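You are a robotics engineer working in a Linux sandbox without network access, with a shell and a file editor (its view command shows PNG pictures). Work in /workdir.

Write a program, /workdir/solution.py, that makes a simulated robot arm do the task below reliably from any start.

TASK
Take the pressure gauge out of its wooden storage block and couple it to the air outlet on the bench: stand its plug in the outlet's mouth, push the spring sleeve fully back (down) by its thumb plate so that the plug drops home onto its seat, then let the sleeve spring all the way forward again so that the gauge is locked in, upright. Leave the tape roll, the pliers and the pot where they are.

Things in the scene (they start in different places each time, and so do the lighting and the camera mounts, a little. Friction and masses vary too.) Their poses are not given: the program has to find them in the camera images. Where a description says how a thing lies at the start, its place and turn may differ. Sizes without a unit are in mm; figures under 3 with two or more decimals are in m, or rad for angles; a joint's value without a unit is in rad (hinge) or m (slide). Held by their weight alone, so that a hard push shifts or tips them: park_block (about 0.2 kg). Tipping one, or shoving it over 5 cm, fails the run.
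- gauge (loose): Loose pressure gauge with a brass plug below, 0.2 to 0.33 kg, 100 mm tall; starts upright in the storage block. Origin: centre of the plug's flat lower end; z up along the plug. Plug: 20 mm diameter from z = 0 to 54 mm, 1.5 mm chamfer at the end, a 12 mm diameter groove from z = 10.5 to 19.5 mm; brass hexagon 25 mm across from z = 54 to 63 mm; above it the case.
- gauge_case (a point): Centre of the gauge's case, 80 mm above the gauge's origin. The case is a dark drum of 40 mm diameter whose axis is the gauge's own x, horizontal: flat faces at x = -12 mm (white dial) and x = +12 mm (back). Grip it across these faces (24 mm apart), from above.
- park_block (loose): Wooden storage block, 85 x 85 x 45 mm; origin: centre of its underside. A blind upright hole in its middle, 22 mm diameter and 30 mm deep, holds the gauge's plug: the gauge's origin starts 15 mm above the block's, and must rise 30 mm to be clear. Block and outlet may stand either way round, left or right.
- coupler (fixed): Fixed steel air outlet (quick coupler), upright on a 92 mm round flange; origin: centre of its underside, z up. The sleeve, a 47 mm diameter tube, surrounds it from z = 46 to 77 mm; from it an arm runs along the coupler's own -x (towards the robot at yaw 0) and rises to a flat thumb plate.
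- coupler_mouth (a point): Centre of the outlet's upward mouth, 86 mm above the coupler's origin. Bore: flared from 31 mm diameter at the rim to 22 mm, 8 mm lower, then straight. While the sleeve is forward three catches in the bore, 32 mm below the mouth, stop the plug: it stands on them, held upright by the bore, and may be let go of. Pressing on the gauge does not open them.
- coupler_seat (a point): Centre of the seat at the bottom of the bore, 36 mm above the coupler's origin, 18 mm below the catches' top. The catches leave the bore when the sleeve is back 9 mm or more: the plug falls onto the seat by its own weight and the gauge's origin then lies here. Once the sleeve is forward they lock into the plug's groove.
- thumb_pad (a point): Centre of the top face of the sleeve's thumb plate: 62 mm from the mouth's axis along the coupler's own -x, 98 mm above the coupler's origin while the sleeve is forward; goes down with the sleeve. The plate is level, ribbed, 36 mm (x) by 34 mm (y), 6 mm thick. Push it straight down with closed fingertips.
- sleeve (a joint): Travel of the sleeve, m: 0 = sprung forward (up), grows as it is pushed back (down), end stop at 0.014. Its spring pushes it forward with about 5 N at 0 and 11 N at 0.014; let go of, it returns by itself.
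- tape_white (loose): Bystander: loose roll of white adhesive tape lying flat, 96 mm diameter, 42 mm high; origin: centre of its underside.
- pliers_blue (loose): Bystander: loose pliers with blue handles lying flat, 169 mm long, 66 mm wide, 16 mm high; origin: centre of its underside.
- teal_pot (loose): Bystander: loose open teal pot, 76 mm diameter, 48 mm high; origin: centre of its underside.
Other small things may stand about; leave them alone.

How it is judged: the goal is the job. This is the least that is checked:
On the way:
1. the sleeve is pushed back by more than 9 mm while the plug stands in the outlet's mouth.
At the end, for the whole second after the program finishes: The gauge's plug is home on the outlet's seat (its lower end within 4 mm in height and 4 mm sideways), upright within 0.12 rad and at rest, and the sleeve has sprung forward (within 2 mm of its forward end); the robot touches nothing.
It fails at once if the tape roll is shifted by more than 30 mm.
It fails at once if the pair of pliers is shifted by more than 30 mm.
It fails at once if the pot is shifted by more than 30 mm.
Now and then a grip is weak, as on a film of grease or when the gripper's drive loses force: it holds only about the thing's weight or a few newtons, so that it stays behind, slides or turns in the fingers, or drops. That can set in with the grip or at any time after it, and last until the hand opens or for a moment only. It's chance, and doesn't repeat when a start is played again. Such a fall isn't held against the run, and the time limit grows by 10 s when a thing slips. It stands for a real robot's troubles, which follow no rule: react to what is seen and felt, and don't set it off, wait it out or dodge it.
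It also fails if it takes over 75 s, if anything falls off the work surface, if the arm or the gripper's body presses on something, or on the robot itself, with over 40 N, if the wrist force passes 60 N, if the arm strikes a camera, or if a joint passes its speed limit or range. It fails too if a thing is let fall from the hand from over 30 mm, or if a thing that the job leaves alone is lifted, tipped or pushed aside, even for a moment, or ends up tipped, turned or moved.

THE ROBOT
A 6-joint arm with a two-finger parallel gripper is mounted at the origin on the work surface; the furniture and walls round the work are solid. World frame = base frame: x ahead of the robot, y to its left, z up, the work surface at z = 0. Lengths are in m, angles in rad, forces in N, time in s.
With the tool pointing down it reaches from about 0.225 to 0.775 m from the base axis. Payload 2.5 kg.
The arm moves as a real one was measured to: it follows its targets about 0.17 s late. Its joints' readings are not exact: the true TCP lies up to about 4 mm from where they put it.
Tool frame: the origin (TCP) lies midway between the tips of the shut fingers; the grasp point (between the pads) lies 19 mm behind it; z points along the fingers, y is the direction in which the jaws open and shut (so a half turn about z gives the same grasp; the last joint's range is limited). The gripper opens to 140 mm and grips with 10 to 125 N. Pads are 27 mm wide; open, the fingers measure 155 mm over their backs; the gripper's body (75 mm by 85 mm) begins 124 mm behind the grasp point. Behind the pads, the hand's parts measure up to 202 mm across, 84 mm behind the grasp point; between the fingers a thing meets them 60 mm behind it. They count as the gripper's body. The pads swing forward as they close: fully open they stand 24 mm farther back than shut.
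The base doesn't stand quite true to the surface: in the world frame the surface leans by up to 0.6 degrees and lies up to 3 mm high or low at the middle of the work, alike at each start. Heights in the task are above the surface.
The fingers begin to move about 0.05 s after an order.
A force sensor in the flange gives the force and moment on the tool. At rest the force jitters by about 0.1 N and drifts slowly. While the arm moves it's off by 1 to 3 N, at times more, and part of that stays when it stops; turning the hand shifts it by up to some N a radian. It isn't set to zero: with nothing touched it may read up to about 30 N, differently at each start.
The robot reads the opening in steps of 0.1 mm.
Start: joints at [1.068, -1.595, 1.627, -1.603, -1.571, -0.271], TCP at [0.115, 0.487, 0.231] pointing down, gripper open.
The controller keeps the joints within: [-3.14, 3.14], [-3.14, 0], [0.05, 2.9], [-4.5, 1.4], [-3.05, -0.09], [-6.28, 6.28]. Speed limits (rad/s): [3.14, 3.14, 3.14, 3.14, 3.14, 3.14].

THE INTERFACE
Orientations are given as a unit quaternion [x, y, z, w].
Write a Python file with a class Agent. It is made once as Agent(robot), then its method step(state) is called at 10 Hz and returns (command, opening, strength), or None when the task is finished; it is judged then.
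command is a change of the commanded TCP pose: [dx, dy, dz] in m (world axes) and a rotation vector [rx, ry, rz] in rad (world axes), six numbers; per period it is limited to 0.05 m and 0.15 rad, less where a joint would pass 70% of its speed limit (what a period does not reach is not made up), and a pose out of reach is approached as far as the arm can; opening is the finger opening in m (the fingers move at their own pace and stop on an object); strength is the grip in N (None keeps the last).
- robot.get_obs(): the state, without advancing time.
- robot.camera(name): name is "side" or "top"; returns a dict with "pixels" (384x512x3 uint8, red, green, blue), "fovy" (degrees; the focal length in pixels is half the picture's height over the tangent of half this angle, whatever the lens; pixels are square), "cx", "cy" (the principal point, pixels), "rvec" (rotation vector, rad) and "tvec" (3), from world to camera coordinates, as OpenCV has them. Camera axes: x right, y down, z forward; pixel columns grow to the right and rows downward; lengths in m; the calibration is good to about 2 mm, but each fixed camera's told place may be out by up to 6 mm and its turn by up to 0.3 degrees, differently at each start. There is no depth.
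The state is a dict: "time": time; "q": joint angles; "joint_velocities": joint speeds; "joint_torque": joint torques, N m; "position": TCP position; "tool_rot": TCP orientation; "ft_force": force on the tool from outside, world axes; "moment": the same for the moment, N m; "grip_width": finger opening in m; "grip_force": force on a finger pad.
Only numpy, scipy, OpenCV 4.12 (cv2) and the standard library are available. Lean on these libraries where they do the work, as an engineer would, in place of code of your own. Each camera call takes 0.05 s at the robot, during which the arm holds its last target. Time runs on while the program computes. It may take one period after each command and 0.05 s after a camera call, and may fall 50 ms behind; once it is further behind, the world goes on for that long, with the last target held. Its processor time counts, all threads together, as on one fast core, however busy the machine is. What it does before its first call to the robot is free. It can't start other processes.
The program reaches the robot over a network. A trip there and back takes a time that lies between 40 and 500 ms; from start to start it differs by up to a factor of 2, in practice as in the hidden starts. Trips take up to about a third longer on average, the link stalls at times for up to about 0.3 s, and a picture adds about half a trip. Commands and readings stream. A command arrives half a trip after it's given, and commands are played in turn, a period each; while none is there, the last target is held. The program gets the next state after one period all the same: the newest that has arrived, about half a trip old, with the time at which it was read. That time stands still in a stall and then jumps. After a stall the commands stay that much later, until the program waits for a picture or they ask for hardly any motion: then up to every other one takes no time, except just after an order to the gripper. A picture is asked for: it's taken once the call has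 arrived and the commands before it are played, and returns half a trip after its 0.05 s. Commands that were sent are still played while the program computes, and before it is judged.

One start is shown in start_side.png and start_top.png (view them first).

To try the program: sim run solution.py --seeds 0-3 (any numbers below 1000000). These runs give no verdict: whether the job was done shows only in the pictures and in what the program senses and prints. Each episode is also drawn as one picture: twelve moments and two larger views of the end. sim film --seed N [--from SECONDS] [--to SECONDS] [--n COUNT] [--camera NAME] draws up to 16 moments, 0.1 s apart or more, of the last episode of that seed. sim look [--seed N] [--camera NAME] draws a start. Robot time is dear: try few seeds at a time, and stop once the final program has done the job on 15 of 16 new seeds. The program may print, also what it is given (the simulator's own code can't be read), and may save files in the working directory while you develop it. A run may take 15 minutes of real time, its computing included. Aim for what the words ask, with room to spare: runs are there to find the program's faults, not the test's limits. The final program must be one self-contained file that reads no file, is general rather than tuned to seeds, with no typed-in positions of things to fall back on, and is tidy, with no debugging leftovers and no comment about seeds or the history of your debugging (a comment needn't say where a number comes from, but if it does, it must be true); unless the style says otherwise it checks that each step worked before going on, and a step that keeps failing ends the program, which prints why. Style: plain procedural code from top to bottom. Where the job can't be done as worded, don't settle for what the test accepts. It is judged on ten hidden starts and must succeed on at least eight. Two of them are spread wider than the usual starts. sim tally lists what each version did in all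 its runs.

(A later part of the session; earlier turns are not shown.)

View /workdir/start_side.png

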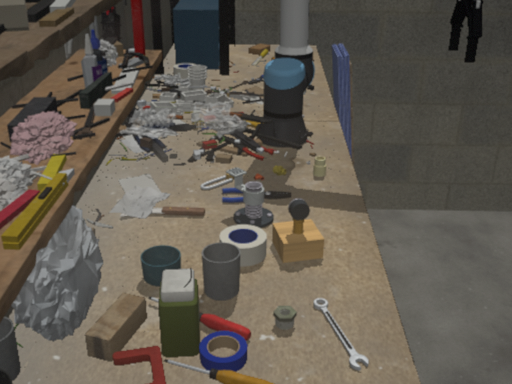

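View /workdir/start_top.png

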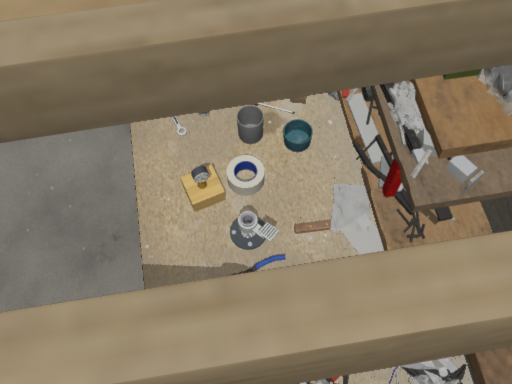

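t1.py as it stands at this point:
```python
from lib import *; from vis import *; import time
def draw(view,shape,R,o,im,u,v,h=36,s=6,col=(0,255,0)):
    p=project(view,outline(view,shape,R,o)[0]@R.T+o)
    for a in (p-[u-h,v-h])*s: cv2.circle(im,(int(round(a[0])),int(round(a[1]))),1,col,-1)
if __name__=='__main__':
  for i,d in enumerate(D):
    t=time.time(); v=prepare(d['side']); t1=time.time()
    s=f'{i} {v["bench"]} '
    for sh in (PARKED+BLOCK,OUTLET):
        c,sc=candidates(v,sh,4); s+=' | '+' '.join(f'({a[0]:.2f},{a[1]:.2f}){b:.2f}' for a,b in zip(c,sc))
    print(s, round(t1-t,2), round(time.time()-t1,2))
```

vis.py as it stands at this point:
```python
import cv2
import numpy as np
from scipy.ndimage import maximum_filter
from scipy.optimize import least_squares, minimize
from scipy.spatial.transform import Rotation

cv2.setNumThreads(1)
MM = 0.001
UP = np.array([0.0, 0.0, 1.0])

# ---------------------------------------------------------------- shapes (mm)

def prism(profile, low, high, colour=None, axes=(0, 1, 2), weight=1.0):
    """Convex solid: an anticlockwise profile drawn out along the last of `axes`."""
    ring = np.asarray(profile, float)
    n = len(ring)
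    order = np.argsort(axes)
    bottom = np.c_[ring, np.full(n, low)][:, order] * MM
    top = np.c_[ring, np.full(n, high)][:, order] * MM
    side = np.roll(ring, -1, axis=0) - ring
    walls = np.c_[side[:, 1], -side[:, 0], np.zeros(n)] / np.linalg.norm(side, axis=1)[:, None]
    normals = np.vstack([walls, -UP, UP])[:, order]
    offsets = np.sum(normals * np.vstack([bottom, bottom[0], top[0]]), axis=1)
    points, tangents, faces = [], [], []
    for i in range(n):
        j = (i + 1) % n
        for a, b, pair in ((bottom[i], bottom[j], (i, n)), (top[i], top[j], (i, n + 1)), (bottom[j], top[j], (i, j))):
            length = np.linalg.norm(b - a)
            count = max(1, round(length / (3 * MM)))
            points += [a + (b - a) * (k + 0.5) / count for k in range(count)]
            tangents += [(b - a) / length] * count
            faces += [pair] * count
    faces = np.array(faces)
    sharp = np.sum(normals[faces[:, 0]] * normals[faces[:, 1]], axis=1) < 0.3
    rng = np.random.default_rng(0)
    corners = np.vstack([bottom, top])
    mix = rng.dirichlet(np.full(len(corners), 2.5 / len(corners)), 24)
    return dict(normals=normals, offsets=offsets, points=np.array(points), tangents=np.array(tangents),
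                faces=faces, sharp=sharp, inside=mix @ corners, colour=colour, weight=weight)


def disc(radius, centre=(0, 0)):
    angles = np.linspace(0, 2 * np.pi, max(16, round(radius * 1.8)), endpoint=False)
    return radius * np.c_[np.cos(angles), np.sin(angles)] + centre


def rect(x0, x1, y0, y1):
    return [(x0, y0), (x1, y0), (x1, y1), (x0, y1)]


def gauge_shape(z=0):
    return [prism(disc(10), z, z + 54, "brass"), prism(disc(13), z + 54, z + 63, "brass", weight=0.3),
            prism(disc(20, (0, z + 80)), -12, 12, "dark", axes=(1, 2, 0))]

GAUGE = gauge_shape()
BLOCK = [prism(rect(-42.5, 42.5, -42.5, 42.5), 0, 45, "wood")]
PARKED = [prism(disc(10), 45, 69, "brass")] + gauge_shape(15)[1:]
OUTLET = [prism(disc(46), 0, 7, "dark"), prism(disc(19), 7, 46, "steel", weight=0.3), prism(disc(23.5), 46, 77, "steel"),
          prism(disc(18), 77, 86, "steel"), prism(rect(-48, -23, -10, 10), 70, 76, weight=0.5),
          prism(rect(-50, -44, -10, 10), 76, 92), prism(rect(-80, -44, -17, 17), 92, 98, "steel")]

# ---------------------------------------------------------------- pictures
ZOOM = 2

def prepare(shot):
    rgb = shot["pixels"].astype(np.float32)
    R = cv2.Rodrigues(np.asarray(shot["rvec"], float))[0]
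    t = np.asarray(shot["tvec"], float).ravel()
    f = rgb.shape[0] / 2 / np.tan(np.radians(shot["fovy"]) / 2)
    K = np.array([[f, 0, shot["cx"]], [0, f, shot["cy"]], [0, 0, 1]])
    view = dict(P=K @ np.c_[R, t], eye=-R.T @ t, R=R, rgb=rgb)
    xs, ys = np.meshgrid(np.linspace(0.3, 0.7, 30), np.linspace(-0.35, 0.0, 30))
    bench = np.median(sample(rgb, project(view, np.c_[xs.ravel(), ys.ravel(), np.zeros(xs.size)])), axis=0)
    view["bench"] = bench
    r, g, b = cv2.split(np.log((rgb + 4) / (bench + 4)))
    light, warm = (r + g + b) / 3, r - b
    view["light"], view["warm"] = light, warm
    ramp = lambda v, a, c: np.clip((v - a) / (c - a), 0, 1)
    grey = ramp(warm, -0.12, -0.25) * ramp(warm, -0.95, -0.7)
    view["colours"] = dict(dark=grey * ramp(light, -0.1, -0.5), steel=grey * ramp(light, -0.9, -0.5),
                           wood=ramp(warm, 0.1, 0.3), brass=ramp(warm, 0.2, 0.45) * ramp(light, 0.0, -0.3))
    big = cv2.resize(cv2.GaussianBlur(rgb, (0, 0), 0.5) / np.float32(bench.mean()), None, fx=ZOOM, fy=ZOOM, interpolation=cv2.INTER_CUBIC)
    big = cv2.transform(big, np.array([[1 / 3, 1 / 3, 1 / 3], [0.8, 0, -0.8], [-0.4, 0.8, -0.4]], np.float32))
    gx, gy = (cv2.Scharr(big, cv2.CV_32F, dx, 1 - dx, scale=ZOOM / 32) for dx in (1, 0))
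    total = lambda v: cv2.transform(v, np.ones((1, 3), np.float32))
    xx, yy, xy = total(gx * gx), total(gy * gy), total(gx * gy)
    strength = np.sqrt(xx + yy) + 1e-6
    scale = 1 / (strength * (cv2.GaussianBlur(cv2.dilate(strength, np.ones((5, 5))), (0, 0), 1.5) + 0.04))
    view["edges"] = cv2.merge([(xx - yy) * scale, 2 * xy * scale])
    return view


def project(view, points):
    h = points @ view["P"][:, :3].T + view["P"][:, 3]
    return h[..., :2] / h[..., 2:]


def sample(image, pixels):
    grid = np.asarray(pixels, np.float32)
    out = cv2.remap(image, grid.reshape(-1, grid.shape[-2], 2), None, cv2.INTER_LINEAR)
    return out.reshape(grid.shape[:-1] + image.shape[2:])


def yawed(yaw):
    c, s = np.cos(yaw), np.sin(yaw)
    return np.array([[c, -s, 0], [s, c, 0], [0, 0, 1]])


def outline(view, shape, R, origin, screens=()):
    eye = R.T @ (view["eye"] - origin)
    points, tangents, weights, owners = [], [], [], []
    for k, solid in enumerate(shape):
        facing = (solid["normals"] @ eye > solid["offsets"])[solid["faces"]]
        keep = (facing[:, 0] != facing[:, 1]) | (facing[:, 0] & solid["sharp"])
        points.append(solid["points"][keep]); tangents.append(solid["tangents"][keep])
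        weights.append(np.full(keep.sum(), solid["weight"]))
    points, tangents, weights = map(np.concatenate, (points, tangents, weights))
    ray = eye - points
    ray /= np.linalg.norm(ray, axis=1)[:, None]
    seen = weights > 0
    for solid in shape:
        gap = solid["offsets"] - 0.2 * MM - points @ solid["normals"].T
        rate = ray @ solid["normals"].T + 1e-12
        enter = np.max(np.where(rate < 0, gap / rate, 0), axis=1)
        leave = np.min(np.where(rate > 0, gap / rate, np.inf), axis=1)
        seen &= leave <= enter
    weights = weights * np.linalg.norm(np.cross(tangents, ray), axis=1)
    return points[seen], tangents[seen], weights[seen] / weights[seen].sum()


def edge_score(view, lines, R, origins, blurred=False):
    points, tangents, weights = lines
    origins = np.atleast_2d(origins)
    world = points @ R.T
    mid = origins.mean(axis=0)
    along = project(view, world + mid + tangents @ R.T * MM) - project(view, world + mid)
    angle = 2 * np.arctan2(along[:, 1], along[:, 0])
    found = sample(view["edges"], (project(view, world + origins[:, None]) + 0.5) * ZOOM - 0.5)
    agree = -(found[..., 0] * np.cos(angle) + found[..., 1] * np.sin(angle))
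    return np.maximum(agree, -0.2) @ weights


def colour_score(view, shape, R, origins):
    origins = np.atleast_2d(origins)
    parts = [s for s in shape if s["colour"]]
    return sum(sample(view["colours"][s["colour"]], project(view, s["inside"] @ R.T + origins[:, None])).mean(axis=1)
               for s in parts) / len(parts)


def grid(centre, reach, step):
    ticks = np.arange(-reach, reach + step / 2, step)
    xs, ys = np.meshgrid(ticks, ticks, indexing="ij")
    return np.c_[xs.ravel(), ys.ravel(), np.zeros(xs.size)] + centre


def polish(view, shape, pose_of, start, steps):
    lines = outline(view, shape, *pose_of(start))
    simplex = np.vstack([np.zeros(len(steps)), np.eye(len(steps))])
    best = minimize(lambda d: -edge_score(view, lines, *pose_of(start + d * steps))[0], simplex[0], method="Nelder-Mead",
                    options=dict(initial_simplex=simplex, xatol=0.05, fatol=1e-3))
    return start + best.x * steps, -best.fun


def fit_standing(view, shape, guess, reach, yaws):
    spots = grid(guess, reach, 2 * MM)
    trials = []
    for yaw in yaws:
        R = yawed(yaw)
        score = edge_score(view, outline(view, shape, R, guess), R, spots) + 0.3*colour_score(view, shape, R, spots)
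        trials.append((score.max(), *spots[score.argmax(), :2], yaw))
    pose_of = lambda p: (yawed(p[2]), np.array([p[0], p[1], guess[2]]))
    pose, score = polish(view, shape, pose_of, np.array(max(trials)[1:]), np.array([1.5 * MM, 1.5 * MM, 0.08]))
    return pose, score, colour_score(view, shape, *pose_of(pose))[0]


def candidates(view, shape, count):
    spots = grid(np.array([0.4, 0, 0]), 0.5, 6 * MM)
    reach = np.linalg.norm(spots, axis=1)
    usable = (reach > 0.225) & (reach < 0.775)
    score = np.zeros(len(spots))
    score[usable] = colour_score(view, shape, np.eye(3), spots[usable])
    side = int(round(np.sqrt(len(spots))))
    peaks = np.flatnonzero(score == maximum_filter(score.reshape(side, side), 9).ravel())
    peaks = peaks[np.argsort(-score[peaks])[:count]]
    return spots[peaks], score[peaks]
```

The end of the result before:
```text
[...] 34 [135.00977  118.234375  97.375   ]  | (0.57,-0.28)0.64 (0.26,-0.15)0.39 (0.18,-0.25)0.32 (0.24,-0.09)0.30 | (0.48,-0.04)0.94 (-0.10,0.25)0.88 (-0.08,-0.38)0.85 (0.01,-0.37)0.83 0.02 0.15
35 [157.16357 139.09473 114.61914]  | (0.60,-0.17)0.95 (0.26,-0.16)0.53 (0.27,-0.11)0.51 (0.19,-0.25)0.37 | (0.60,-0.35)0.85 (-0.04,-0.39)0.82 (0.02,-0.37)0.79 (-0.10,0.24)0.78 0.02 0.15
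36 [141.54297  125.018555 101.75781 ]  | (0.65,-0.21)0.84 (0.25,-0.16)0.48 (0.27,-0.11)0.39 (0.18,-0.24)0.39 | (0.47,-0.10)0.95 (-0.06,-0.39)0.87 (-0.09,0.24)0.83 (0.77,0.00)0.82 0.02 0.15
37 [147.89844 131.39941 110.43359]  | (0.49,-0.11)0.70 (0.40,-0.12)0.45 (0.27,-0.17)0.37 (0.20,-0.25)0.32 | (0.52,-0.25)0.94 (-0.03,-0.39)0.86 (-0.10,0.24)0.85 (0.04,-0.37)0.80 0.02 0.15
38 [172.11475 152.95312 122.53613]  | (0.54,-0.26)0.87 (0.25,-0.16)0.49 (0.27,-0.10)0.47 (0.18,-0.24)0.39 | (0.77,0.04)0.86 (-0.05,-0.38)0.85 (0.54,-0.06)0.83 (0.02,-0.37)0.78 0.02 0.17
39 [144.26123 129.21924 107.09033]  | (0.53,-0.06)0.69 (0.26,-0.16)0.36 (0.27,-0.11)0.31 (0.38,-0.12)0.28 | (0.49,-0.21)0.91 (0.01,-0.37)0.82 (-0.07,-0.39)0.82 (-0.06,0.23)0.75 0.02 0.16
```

```bash
cd /workdir; python3 - <<'E'
s=open('vis.py').read()
s=s[:s.index('def candidates')]+'''def search(view, shape, round_parts):
    """Best place for a standing shape anywhere within the arm's reach: colours first, then outlines."""
    spots = grid(np.array([0.4, 0, 0]), 0.5, 9 * MM)
    reach = np.linalg.norm(spots, axis=1)
    spots = spots[(reach > 0.225) & (reach < 0.775)]
    score = colour_score(view, shape, np.eye(3), spots)
    spots = spots[np.argsort(-score)[:600]]
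    spots = (spots[:, None] + grid(np.zeros(3), 3 * MM, 3 * MM)).reshape(-1, 3)
    lines = outline(view, round_parts, np.eye(3), spots[0])
    score = edge_score(view, lines, np.eye(3), spots) + 0.5 * colour_score(view, shape, np.eye(3), spots)
    o = np.argsort(-score); far = o[np.linalg.norm(spots[o]-spots[o[0]],axis=1)>0.04]
    return spots[score.argmax()], score.max(), score[far[0]] if len(far) else 0
'''
open('vis.py','w').write(s)
E
cat > t2.py <<'E'
from t1 import *
ims={k:[] for k in ('gs','gt','os','ot')}; res=[]
for i,d in enumerate(D):
    t=time.time(); v=prepare(d['side']); w=prepare(d['top'])
    s=f'{i:2d}'; r={}
    for k,sh,rp,yaws in (('g',PARKED,PARKED,np.radians(np.arange(-90,90,15))),('o',OUTLET,OUTLET[:4],np.radians(np.arange(-180,180,10)))):
        c,s1,s2=search(v,sh+(BLOCK if k=='g' else []),rp)
        p,e,col=fit_standing(v,sh,c,0.008,yaws)
        p2,e2,col2=fit_standing(w,sh,np.r_[p[:2],0],0.03,yaws)
        r[k]=(p,p2)
        s+=f' | {s1:.2f}/{s2:.2f} S {e:.2f} {col:.2f} T {e2:.2f} {col2:.2f} d({(p2[0]-p[0])*1e3:5.1f},{(p2[1]-p[1])*1e3:5.1f}) yaw {np.degrees(p[2]):4.0f} {np.degrees(p2[2]):4.0f}'
        for n,vv,pp in (('s',v,p),('t',w,p2)):
            o=np.r_[pp[:2],0]; u=project(vv,o+[0,0,0.06 if k=='o' else .085]); h=32 if k=='o' else 21; sc=3 if k=='o' else 5
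            im=crop(vv['rgb'].astype(np.uint8),*u,h,sc); draw(vv,sh,yawed(pp[2]),o,im,*u,h,sc); cv2.putText(im,str(i),(2,14),0,.5,(0,0,255),2); ims[k+n].append(im)
    print(s,round(time.time()-t,2)); res.append(r)
pickle.dump(res,open('res.pkl','wb'))
for k in ims: cv2.imwrite(f'f_{k}.png',mosaic(ims[k],8))
E
python3 t2.py
```

```text
 0 | 0.79/0.33 S 0.51 0.78 T 0.55 0.27 d(  1.5, -3.5) yaw   37   36 | 0.72/0.56 S 0.33 0.95 T 0.54 0.82 d(  7.6, -4.9) yaw  -29  -28 1.35
 1 | 0.73/0.34 S 0.50 0.69 T 0.56 0.29 d(-11.5,  8.2) yaw  -31  -33 | 0.75/0.52 S 0.33 0.90 T 0.47 0.88 d( -7.7,  8.4) yaw   29   26 1.25
 2 | 0.72/0.39 S 0.37 0.71 T 0.57 0.35 d(-12.2,  1.8) yaw  -15   -4 | 0.80/0.53 S 0.43 0.96 T 0.53 0.83 d(-10.0,  3.2) yaw  -24  -24 1.27
 3 | 0.74/0.34 S 0.44 0.75 T 0.52 0.29 d(-13.4, -2.3) yaw  -35  -38 | 0.75/0.53 S 0.31 0.90 T 0.48 0.84 d( -2.7, -6.7) yaw    6    5 1.27
 4 | 0.67/0.34 S 0.50 0.54 T 0.52 0.34 d(-15.2,  8.8) yaw  -12  -11 | 0.91/0.54 S 0.49 0.93 T 0.55 0.78 d( -7.3,  4.7) yaw  -24  -25 1.26
 5 | 0.81/0.34 S 0.59 0.73 T 0.61 0.29 d( -3.8,  2.5) yaw  -25  -27 | 0.68/0.55 S 0.36 0.81 T 0.53 0.66 d( -0.0,  3.2) yaw  -12  -12 1.26
 6 | 0.76/0.36 S 0.48 0.70 T 0.57 0.19 d(-10.6, -6.7) yaw  -30  -25 | 0.75/0.53 S 0.35 0.87 T 0.49 0.73 d( -9.0, -5.9) yaw   -6   -8 1.29
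 7 | 0.63/0.35 S 0.54 0.32 T 0.27 0.46 d(-13.7, -0.3) yaw  -16   75 | 0.71/0.53 S 0.33 0.83 T 0.53 0.76 d(  2.9,  2.0) yaw  -16  -15 1.18
 8 | 0.66/0.31 S 0.48 0.45 T 0.56 0.22 d(  1.5,  0.8) yaw  -36  -39 | 0.88/0.55 S 0.39 0.94 T 0.43 0.68 d(  3.3,  0.2) yaw   20   16 1.28
 9 | 0.80/0.38 S 0.51 0.60 T 0.49 0.34 d(  1.6,  5.1) yaw   -5   -5 | 0.84/0.54 S 0.43 0.91 T 0.36 0.83 d(  5.2,  4.9) yaw   19   15 1.28
10 | 0.73/0.34 S 0.47 0.54 T 0.54 0.30 d( -0.5, -2.2) yaw    4    4 | 0.87/0.47 S 0.48 0.92 T 0.53 0.84 d(  6.4, -6.7) yaw  -19  -20 1.3
11 | 0.77/0.32 S 0.48 0.54 T 0.11 0.00 d( 29.5, -4.1) yaw    1  -12 | 0.76/0.53 S 0.44 0.87 T 0.53 0.85 d( -6.9,  3.1) yaw  -28  -28 1.21
12 | 0.84/0.32 S 0.53 0.75 T 0.59 0.31 d(  0.3,  4.5) yaw  -67  -64 | 0.75/0.53 S 0.40 0.95 T 0.51 0.82 d(  3.8,  3.2) yaw  -19  -19 1.3
13 | 0.80/0.33 S 0.47 0.74 T 0.56 0.23 d( 17.5, -2.5) yaw  -47  -46 | 0.82/0.55 S 0.35 0.98 T 0.53 0.78 d( 15.9, -0.9) yaw  -13  -14 1.29
14 | 0.83/0.38 S 0.45 0.77 T 0.06 0.00 d( 28.8,-29.5) yaw   -3   -2 | 0.89/0.57 S 0.41 0.96 T 0.04 0.05 d( 27.5, -4.4) yaw   25 -160 1.25
15 | 0.80/0.36 S 0.48 0.75 T 0.58 0.16 d( -6.4,  1.0) yaw  -12  -12 | 0.70/0.54 S 0.36 0.92 T 0.35 0.63 d(  1.4, -1.0) yaw  -27  -26 1.22
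16 | 0.90/0.36 S 0.49 0.77 T 0.35 0.19 d(-21.1,  7.0) yaw    2    3 | 0.88/0.54 S 0.45 0.92 T 0.53 0.85 d( -8.2,  1.7) yaw   -8   -8 1.23
17 | 0.79/0.34 S 0.47 0.72 T 0.51 0.24 d( -9.7,  9.4) yaw  -13  -11 | 0.91/0.53 S 0.46 0.93 T 0.47 0.79 d( -6.3,  8.9) yaw   -7   -8 1.27
18 | 0.66/0.38 S 0.49 0.81 T 0.54 0.29 d(  1.0,  3.4) yaw   49   47 | 0.87/0.54 S 0.45 0.98 T 0.52 0.86 d(  3.5,  3.6) yaw  -24  -23 1.28
19 | 0.79/0.36 S 0.49 0.72 T 0.57 0.24 d(-12.7, 15.6) yaw  -21  -22 | 0.84/0.55 S 0.45 0.97 T 0.53 0.79 d( -9.8, 14.5) yaw  -27  -25 1.27
20 | 0.71/0.38 S 0.43 0.79 T 0.55 0.22 d(-22.2,  5.6) yaw  -14  -13 | 0.75/0.56 S 0.31 0.92 T 0.47 0.79 d( -7.0,  0.8) yaw    3    2 1.31
21 | 0.87/0.39 S 0.50 0.78 T 0.54 0.15 d(  3.3,  4.5) yaw    8   10 | 0.82/0.56 S 0.48 0.91 T 0.50 0.48 d( 11.3,  4.7) yaw  -23  -23 1.2
22 | 0.77/0.31 S 0.51 0.54 T 0.59 0.28 d(  7.4, -4.6) yaw    8    9 | 0.95/0.56 S 0.42 0.94 T 0.52 0.88 d(  6.9, -2.3) yaw   11    8 1.23
23 | 0.79/0.36 S 0.52 0.71 T 0.54 0.30 d(  4.5, -0.5) yaw  -12   -9 | 0.82/0.56 S 0.44 0.94 T 0.55 0.84 d(  7.7, -0.8) yaw  -23  -23 1.23
24 | 0.73/0.34 S 0.45 0.80 T 0.56 0.21 d(-19.5, 20.2) yaw   33   31 | 0.80/0.55 S 0.37 0.91 T 0.48 0.75 d(-12.6, 18.5) yaw    1    0 1.33
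25 | 0.66/0.34 S 0.35 0.57 T 0.55 0.21 d(-10.0, -5.4) yaw  -71  -14 | 0.86/0.52 S 0.44 0.90 T 0.48 0.80 d( -5.0, -8.4) yaw   -7   -8 1.25
26 | 0.81/0.37 S 0.54 0.75 T 0.54 0.29 d(-21.8,  6.5) yaw   10   12 | 0.92/0.53 S 0.44 0.94 T 0.54 0.88 d(-19.7,  8.8) yaw   16   11 1.31
27 | 0.89/0.38 S 0.49 0.77 T 0.56 0.28 d( -3.1, -5.4) yaw    3    4 | 0.94/0.55 S 0.43 0.96 T 0.50 0.85 d(  5.4, -6.4) yaw  -10  -10 1.28
28 | 0.64/0.36 S 0.48 0.80 T 0.61 0.36 d( -9.3,  6.6) yaw   74   72 | 0.83/0.51 S 0.51 0.94 T 0.52 0.85 d( -4.5,  5.8) yaw  -27  -27 1.37
29 | 0.70/0.34 S 0.45 0.59 T 0.58 0.28 d( -5.8,  4.8) yaw   29   29 | 0.81/0.51 S 0.44 0.89 T 0.51 0.85 d( -3.4,  1.7) yaw  -12  -13 1.34
30 | 0.88/0.35 S 0.50 0.75 T 0.53 0.33 d(-10.6, -0.2) yaw   -0    2 | 0.81/0.53 S 0.37 0.90 T 0.22 0.52 d( -3.7, -2.5) yaw    5  -49 1.3
31 | 0.75/0.34 S 0.46 0.77 T 0.07 0.00 d( 21.9, 18.4) yaw   23   75 | 0.81/0.55 S 0.35 0.92 T 0.39 0.85 d( 15.2,  7.3) yaw   -1   -1 1.3
32 | 0.80/0.33 S 0.51 0.57 T 0.57 0.27 d( -2.2,  7.5) yaw   -6   -7 | 0.87/0.52 S 0.46 0.85 T 0.51 0.70 d(  5.3,  5.7) yaw   -9  -10 1.37
33 | 0.80/0.35 S 0.51 0.63 T 0.57 0.27 d( -4.7,  2.3) yaw  -16  -15 | 0.81/0.49 S 0.43 0.87 T 0.51 0.69 d(  2.1, -0.9) yaw  -13  -14 1.31
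34 | 0.72/0.33 S 0.54 0.53 T 0.55 0.13 d( -0.5,-13.8) yaw   24   23 | 0.94/0.54 S 0.44 0.93 T 0.51 0.62 d( -0.9,-14.5) yaw   12    8 1.34
35 | 0.66/0.38 S 0.41 0.80 T 0.54 0.15 d( -8.6, -1.4) yaw   62   52 | 0.75/0.53 S 0.33 0.96 T 0.49 0.81 d( -1.6, -1.7) yaw   28   25 1.29
36 | 0.64/0.36 S 0.48 0.74 T 0.57 0.20 d(  2.2, -3.7) yaw   57   56 | 0.91/0.56 S 0.44 0.93 T 0.06 0.00 d(  9.4,-18.6) yaw   -4   69 1.3
37 | 0.69/0.31 S 0.49 0.58 T 0.56 0.27 d(-15.4,  9.6) yaw  -22  -25 | 0.90/0.56 S 0.39 0.95 T 0.52 0.82 d( -5.3,  6.4) yaw   14   11 1.18
38 | 0.85/0.34 S 0.49 0.74 T 0.61 0.26 d( -2.8, -1.3) yaw   -6   -3 | 0.90/0.56 S 0.44 0.83 T 0.53 0.79 d(  2.7, -2.7) yaw    9    7 1.22
39 | 0.68/0.30 S 0.52 0.47 T 0.59 0.28 d( -6.4,  0.6) yaw  -30  -34 | 0.87/0.53 S 0.44 0.94 T 0.52 0.86 d( -0.0, -1.3) yaw  -11  -11 1.16
```

View /workdir/f_gs.png

View /workdir/f_os.png

View /workdir/f_gt.png

View /workdir/f_ot.png

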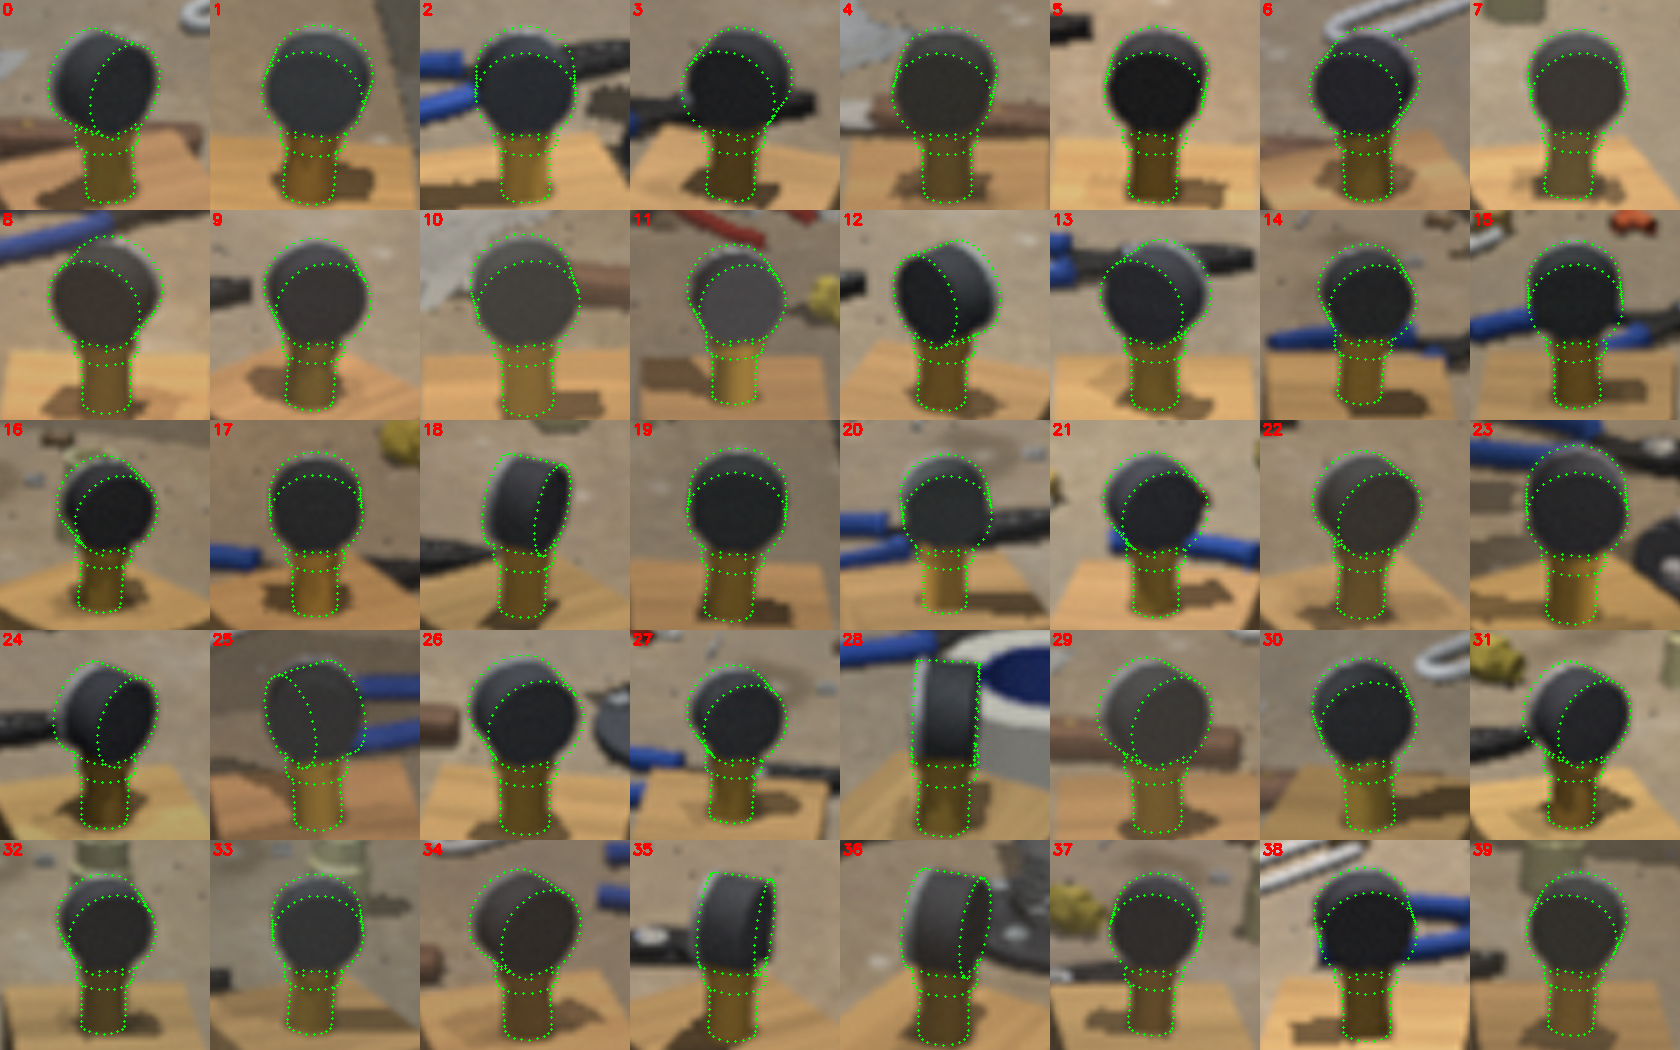

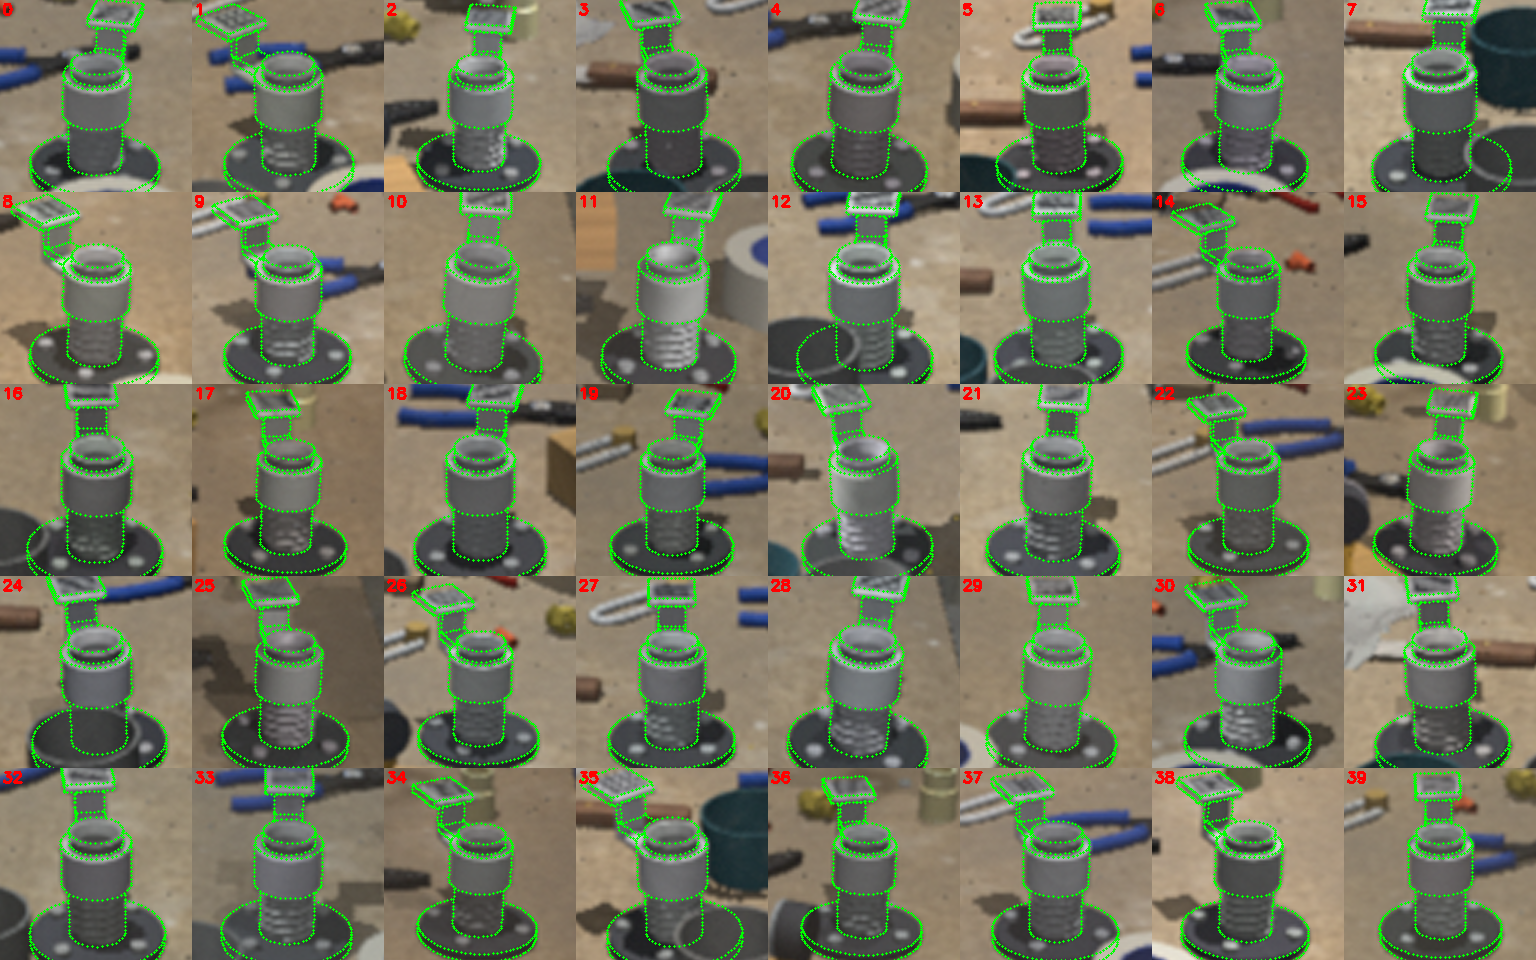

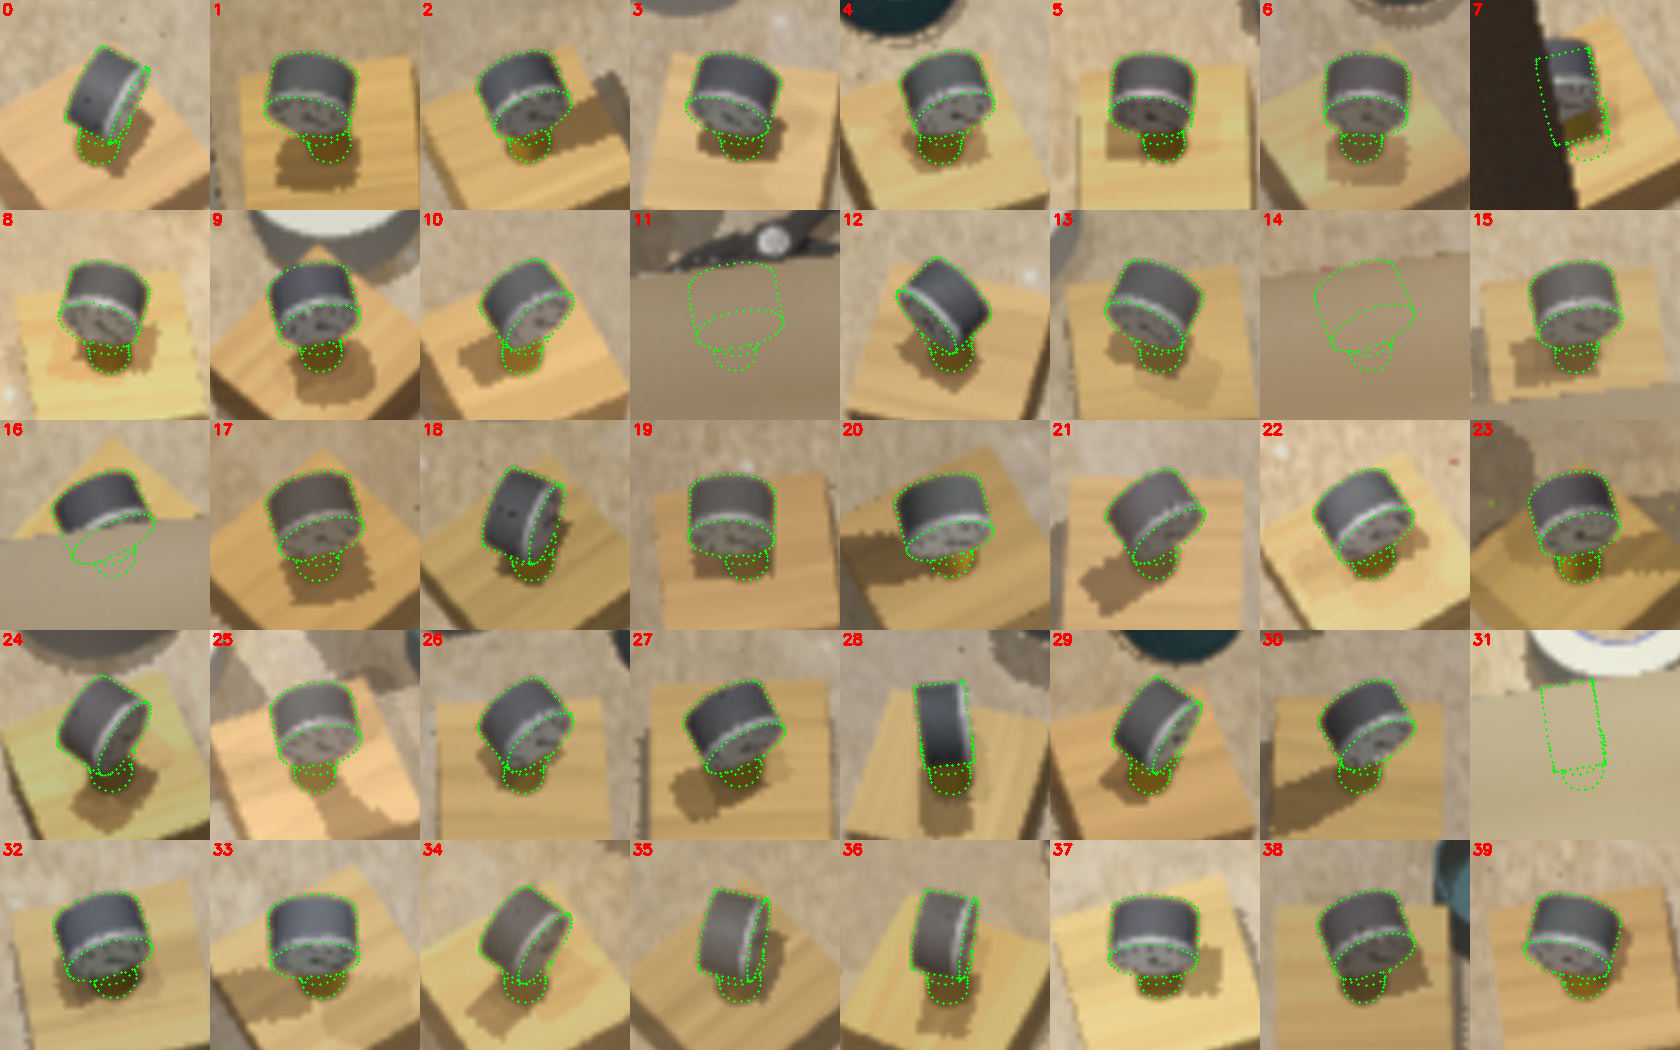

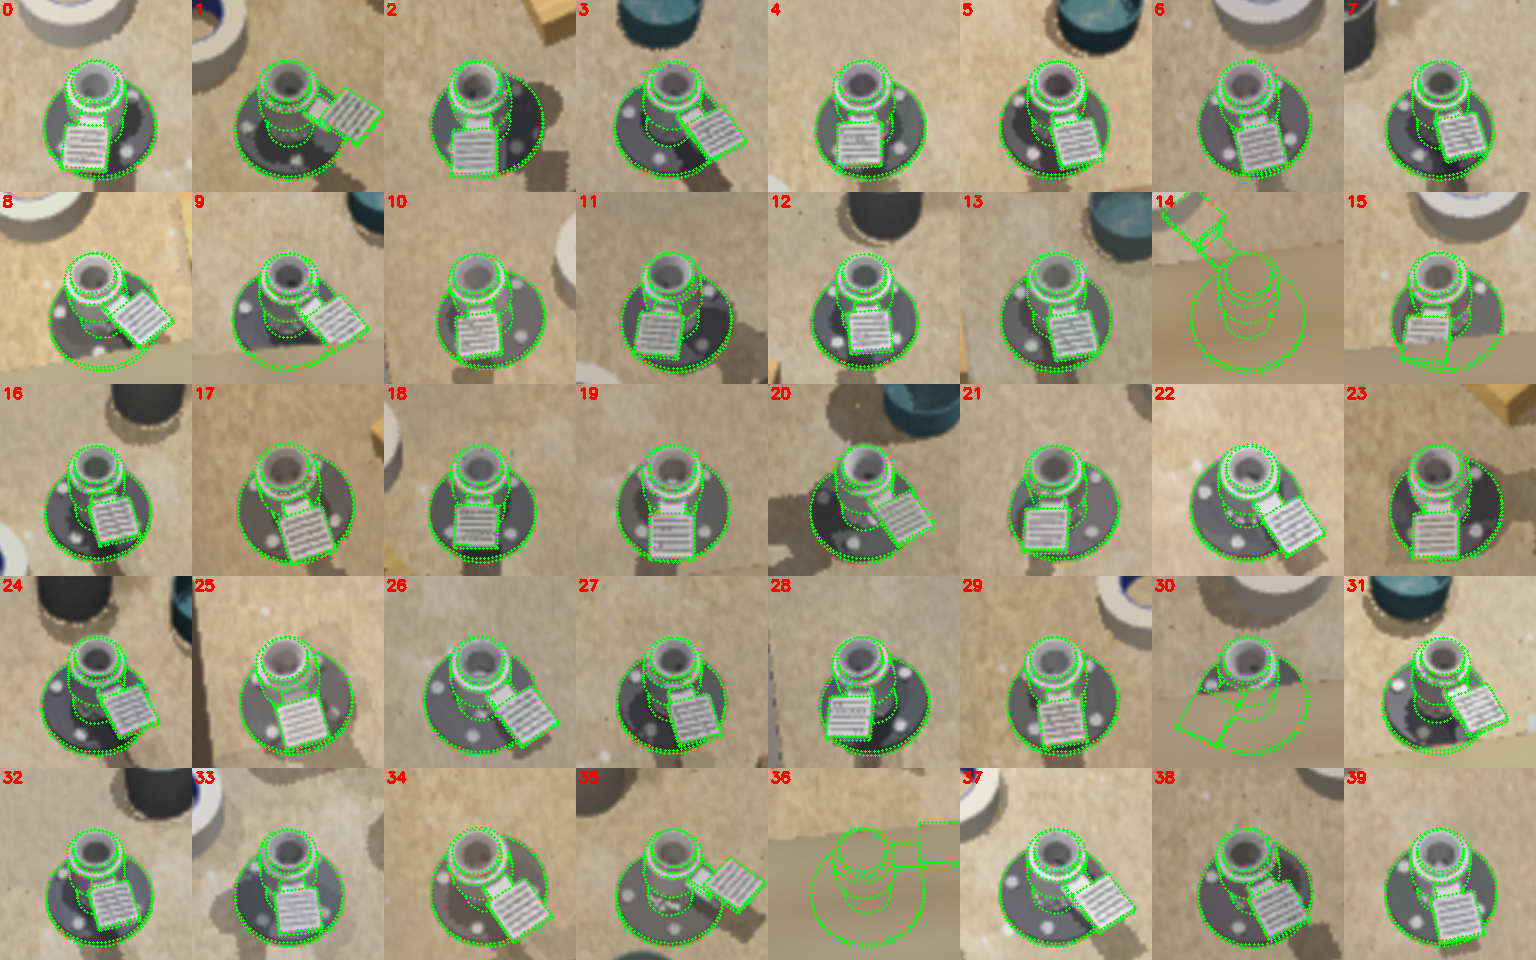

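```bash
cd /workdir; cat vis.py > ex.py; cat >> ex.py <<'E'
import pickle,time
LOG=[];SH=[]
def down(yaw): return yawed(yaw)@np.array([[0,1,0],[1,0,0],[0,0,-1.]])   # tool y along yaw
class Agent:
    def __init__(s,r): s.r=r; s.g=None; s.open=0.14; s.k=40; s.tag=''
    def step(s,st):
        s.st=st
        if s.g is None: s.p=st['position'].copy(); s.R=Rotation.from_quat(st['tool_rot']).as_matrix(); s.g=s.run()
        c=next(s.g,None)
        LOG.append(dict(st,cmd=s.p.copy(),tag=s.tag))
        if c is None:
            pickle.dump((LOG,SH),open(f'/workdir/ex_{time.time_ns()}.pkl','wb')); return None
        return c,s.open,s.k
    def wait(s,n):
        for _ in range(n): yield np.zeros(6)
    def move(s,p,R=None,v=0.25):
        R=s.R if R is None else R
        d=p-s.p; w=Rotation.from_matrix(R@s.R.T).as_rotvec(); n=int(max(np.linalg.norm(d)/v,np.linalg.norm(w)/0.9)*10)+3
        f=np.diff(0.5-0.5*np.cos(np.linspace(0,np.pi,n+1)))
        for a in f: s.p=s.p+a*d; yield np.r_[a*d,a*w]
        s.R=R
    def shot(s,tag):
        SH.append(dict(tag=tag,st=s.st,side=s.r.camera('side'),top=s.r.camera('top')))
    def run(s):
        s.shot('start'); v=prepare(SH[0]['side']); w=prepare(SH[0]['top']); r={}
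        for k,sh,rp,yaws in (('g',PARKED,PARKED,np.radians(np.arange(-90,90,15))),('o',OUTLET,OUTLET[:4],np.radians(np.arange(-180,180,10)))):
            c,s1,s2=search(v,sh+(BLOCK if k=='g' else []),rp)
            p,e,col=fit_standing(v,sh,c,0.008,yaws)
            r[k]=fit_standing(w,sh,np.r_[p[:2],0],0.03,yaws)[0]
        print(r)
        o=np.r_[r['o'][:2],0]; g=np.r_[r['g'][:2],0]; pad=o+yawed(r['o'][2])@[-.062,0,.098]
        s.open=0
        yield from s.move(pad+[0,0,.12],down(r['o'][2]+np.pi/2)); yield from s.move(pad+[0,0,.02]); yield from s.wait(8); s.shot('above'); yield from s.wait(5)
        s.tag='touch'; f0=s.st['ft_force'].copy()
        while s.st['ft_force'][2]-f0[2]<16 and s.p[2]>0.075:
            s.p=s.p-[0,0,.001]; yield np.array([0,0,-.001,0,0,0])
        yield from s.wait(6); s.shot('pressed')
        yield from s.move(pad+[0,0,.05]); s.tag=''
        yield from s.move(pad+[0,0,.05],down(0)); yield from s.wait(6); s.shot('above0')
        s.open=.07
        yield from s.move(g+[0,0,.15],down(r['g'][2])); yield from s.wait(6); s.shot('overgauge')
        yield from s.move(g+[0,0,.078],v=.1); yield from s.wait(6); s.shot('around'); s.tag='grip'
        s.open=0; yield from s.wait(15); s.shot('grip'); s.tag='lift'
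        yield from s.move(g+[0,0,.18],v=.08); yield from s.wait(8); s.shot('lift'); s.tag=''
        yield from s.move(o+[0,0,.18],down(-.27)); yield from s.wait(8); s.shot('hover'); s.tag='insert'
        f0=s.st['ft_force'].copy()
        while np.linalg.norm(s.st['ft_force']-f0)<10 and s.p[2]>0.11:
            s.p=s.p-[0,0,.001]; yield np.array([0,0,-.001,0,0,0])
        yield from s.wait(8); s.shot('in')
E
sim run ex.py --seeds 5; ls ex_* pics | tail -5
```

```text
seed 5: stopped at 11.85 s: the force at the wrist passed 60 N (11.85 s, 1.04 s of it while the program computed)
  peaks (forces smoothed over 0.04 s; joint_speed as a share of its limit): {'wrist_N': 61.06, 'joint_speed': 0.61}
  printed:
    {'g': array([ 0.62154692, -0.0987931 , -0.46307199]), 'o': array([ 0.50865435, -0.29848333, -0.21379392])}
seed 5 drawn, picture: /workdir/pics/film_43_5.png
1 run
look_5.png
look_6.png
look_7.png
look_8.png
look_9.png
ls: cannot access 'ex_*': No such file or directory
```

View /workdir/pics/film_43_5.png

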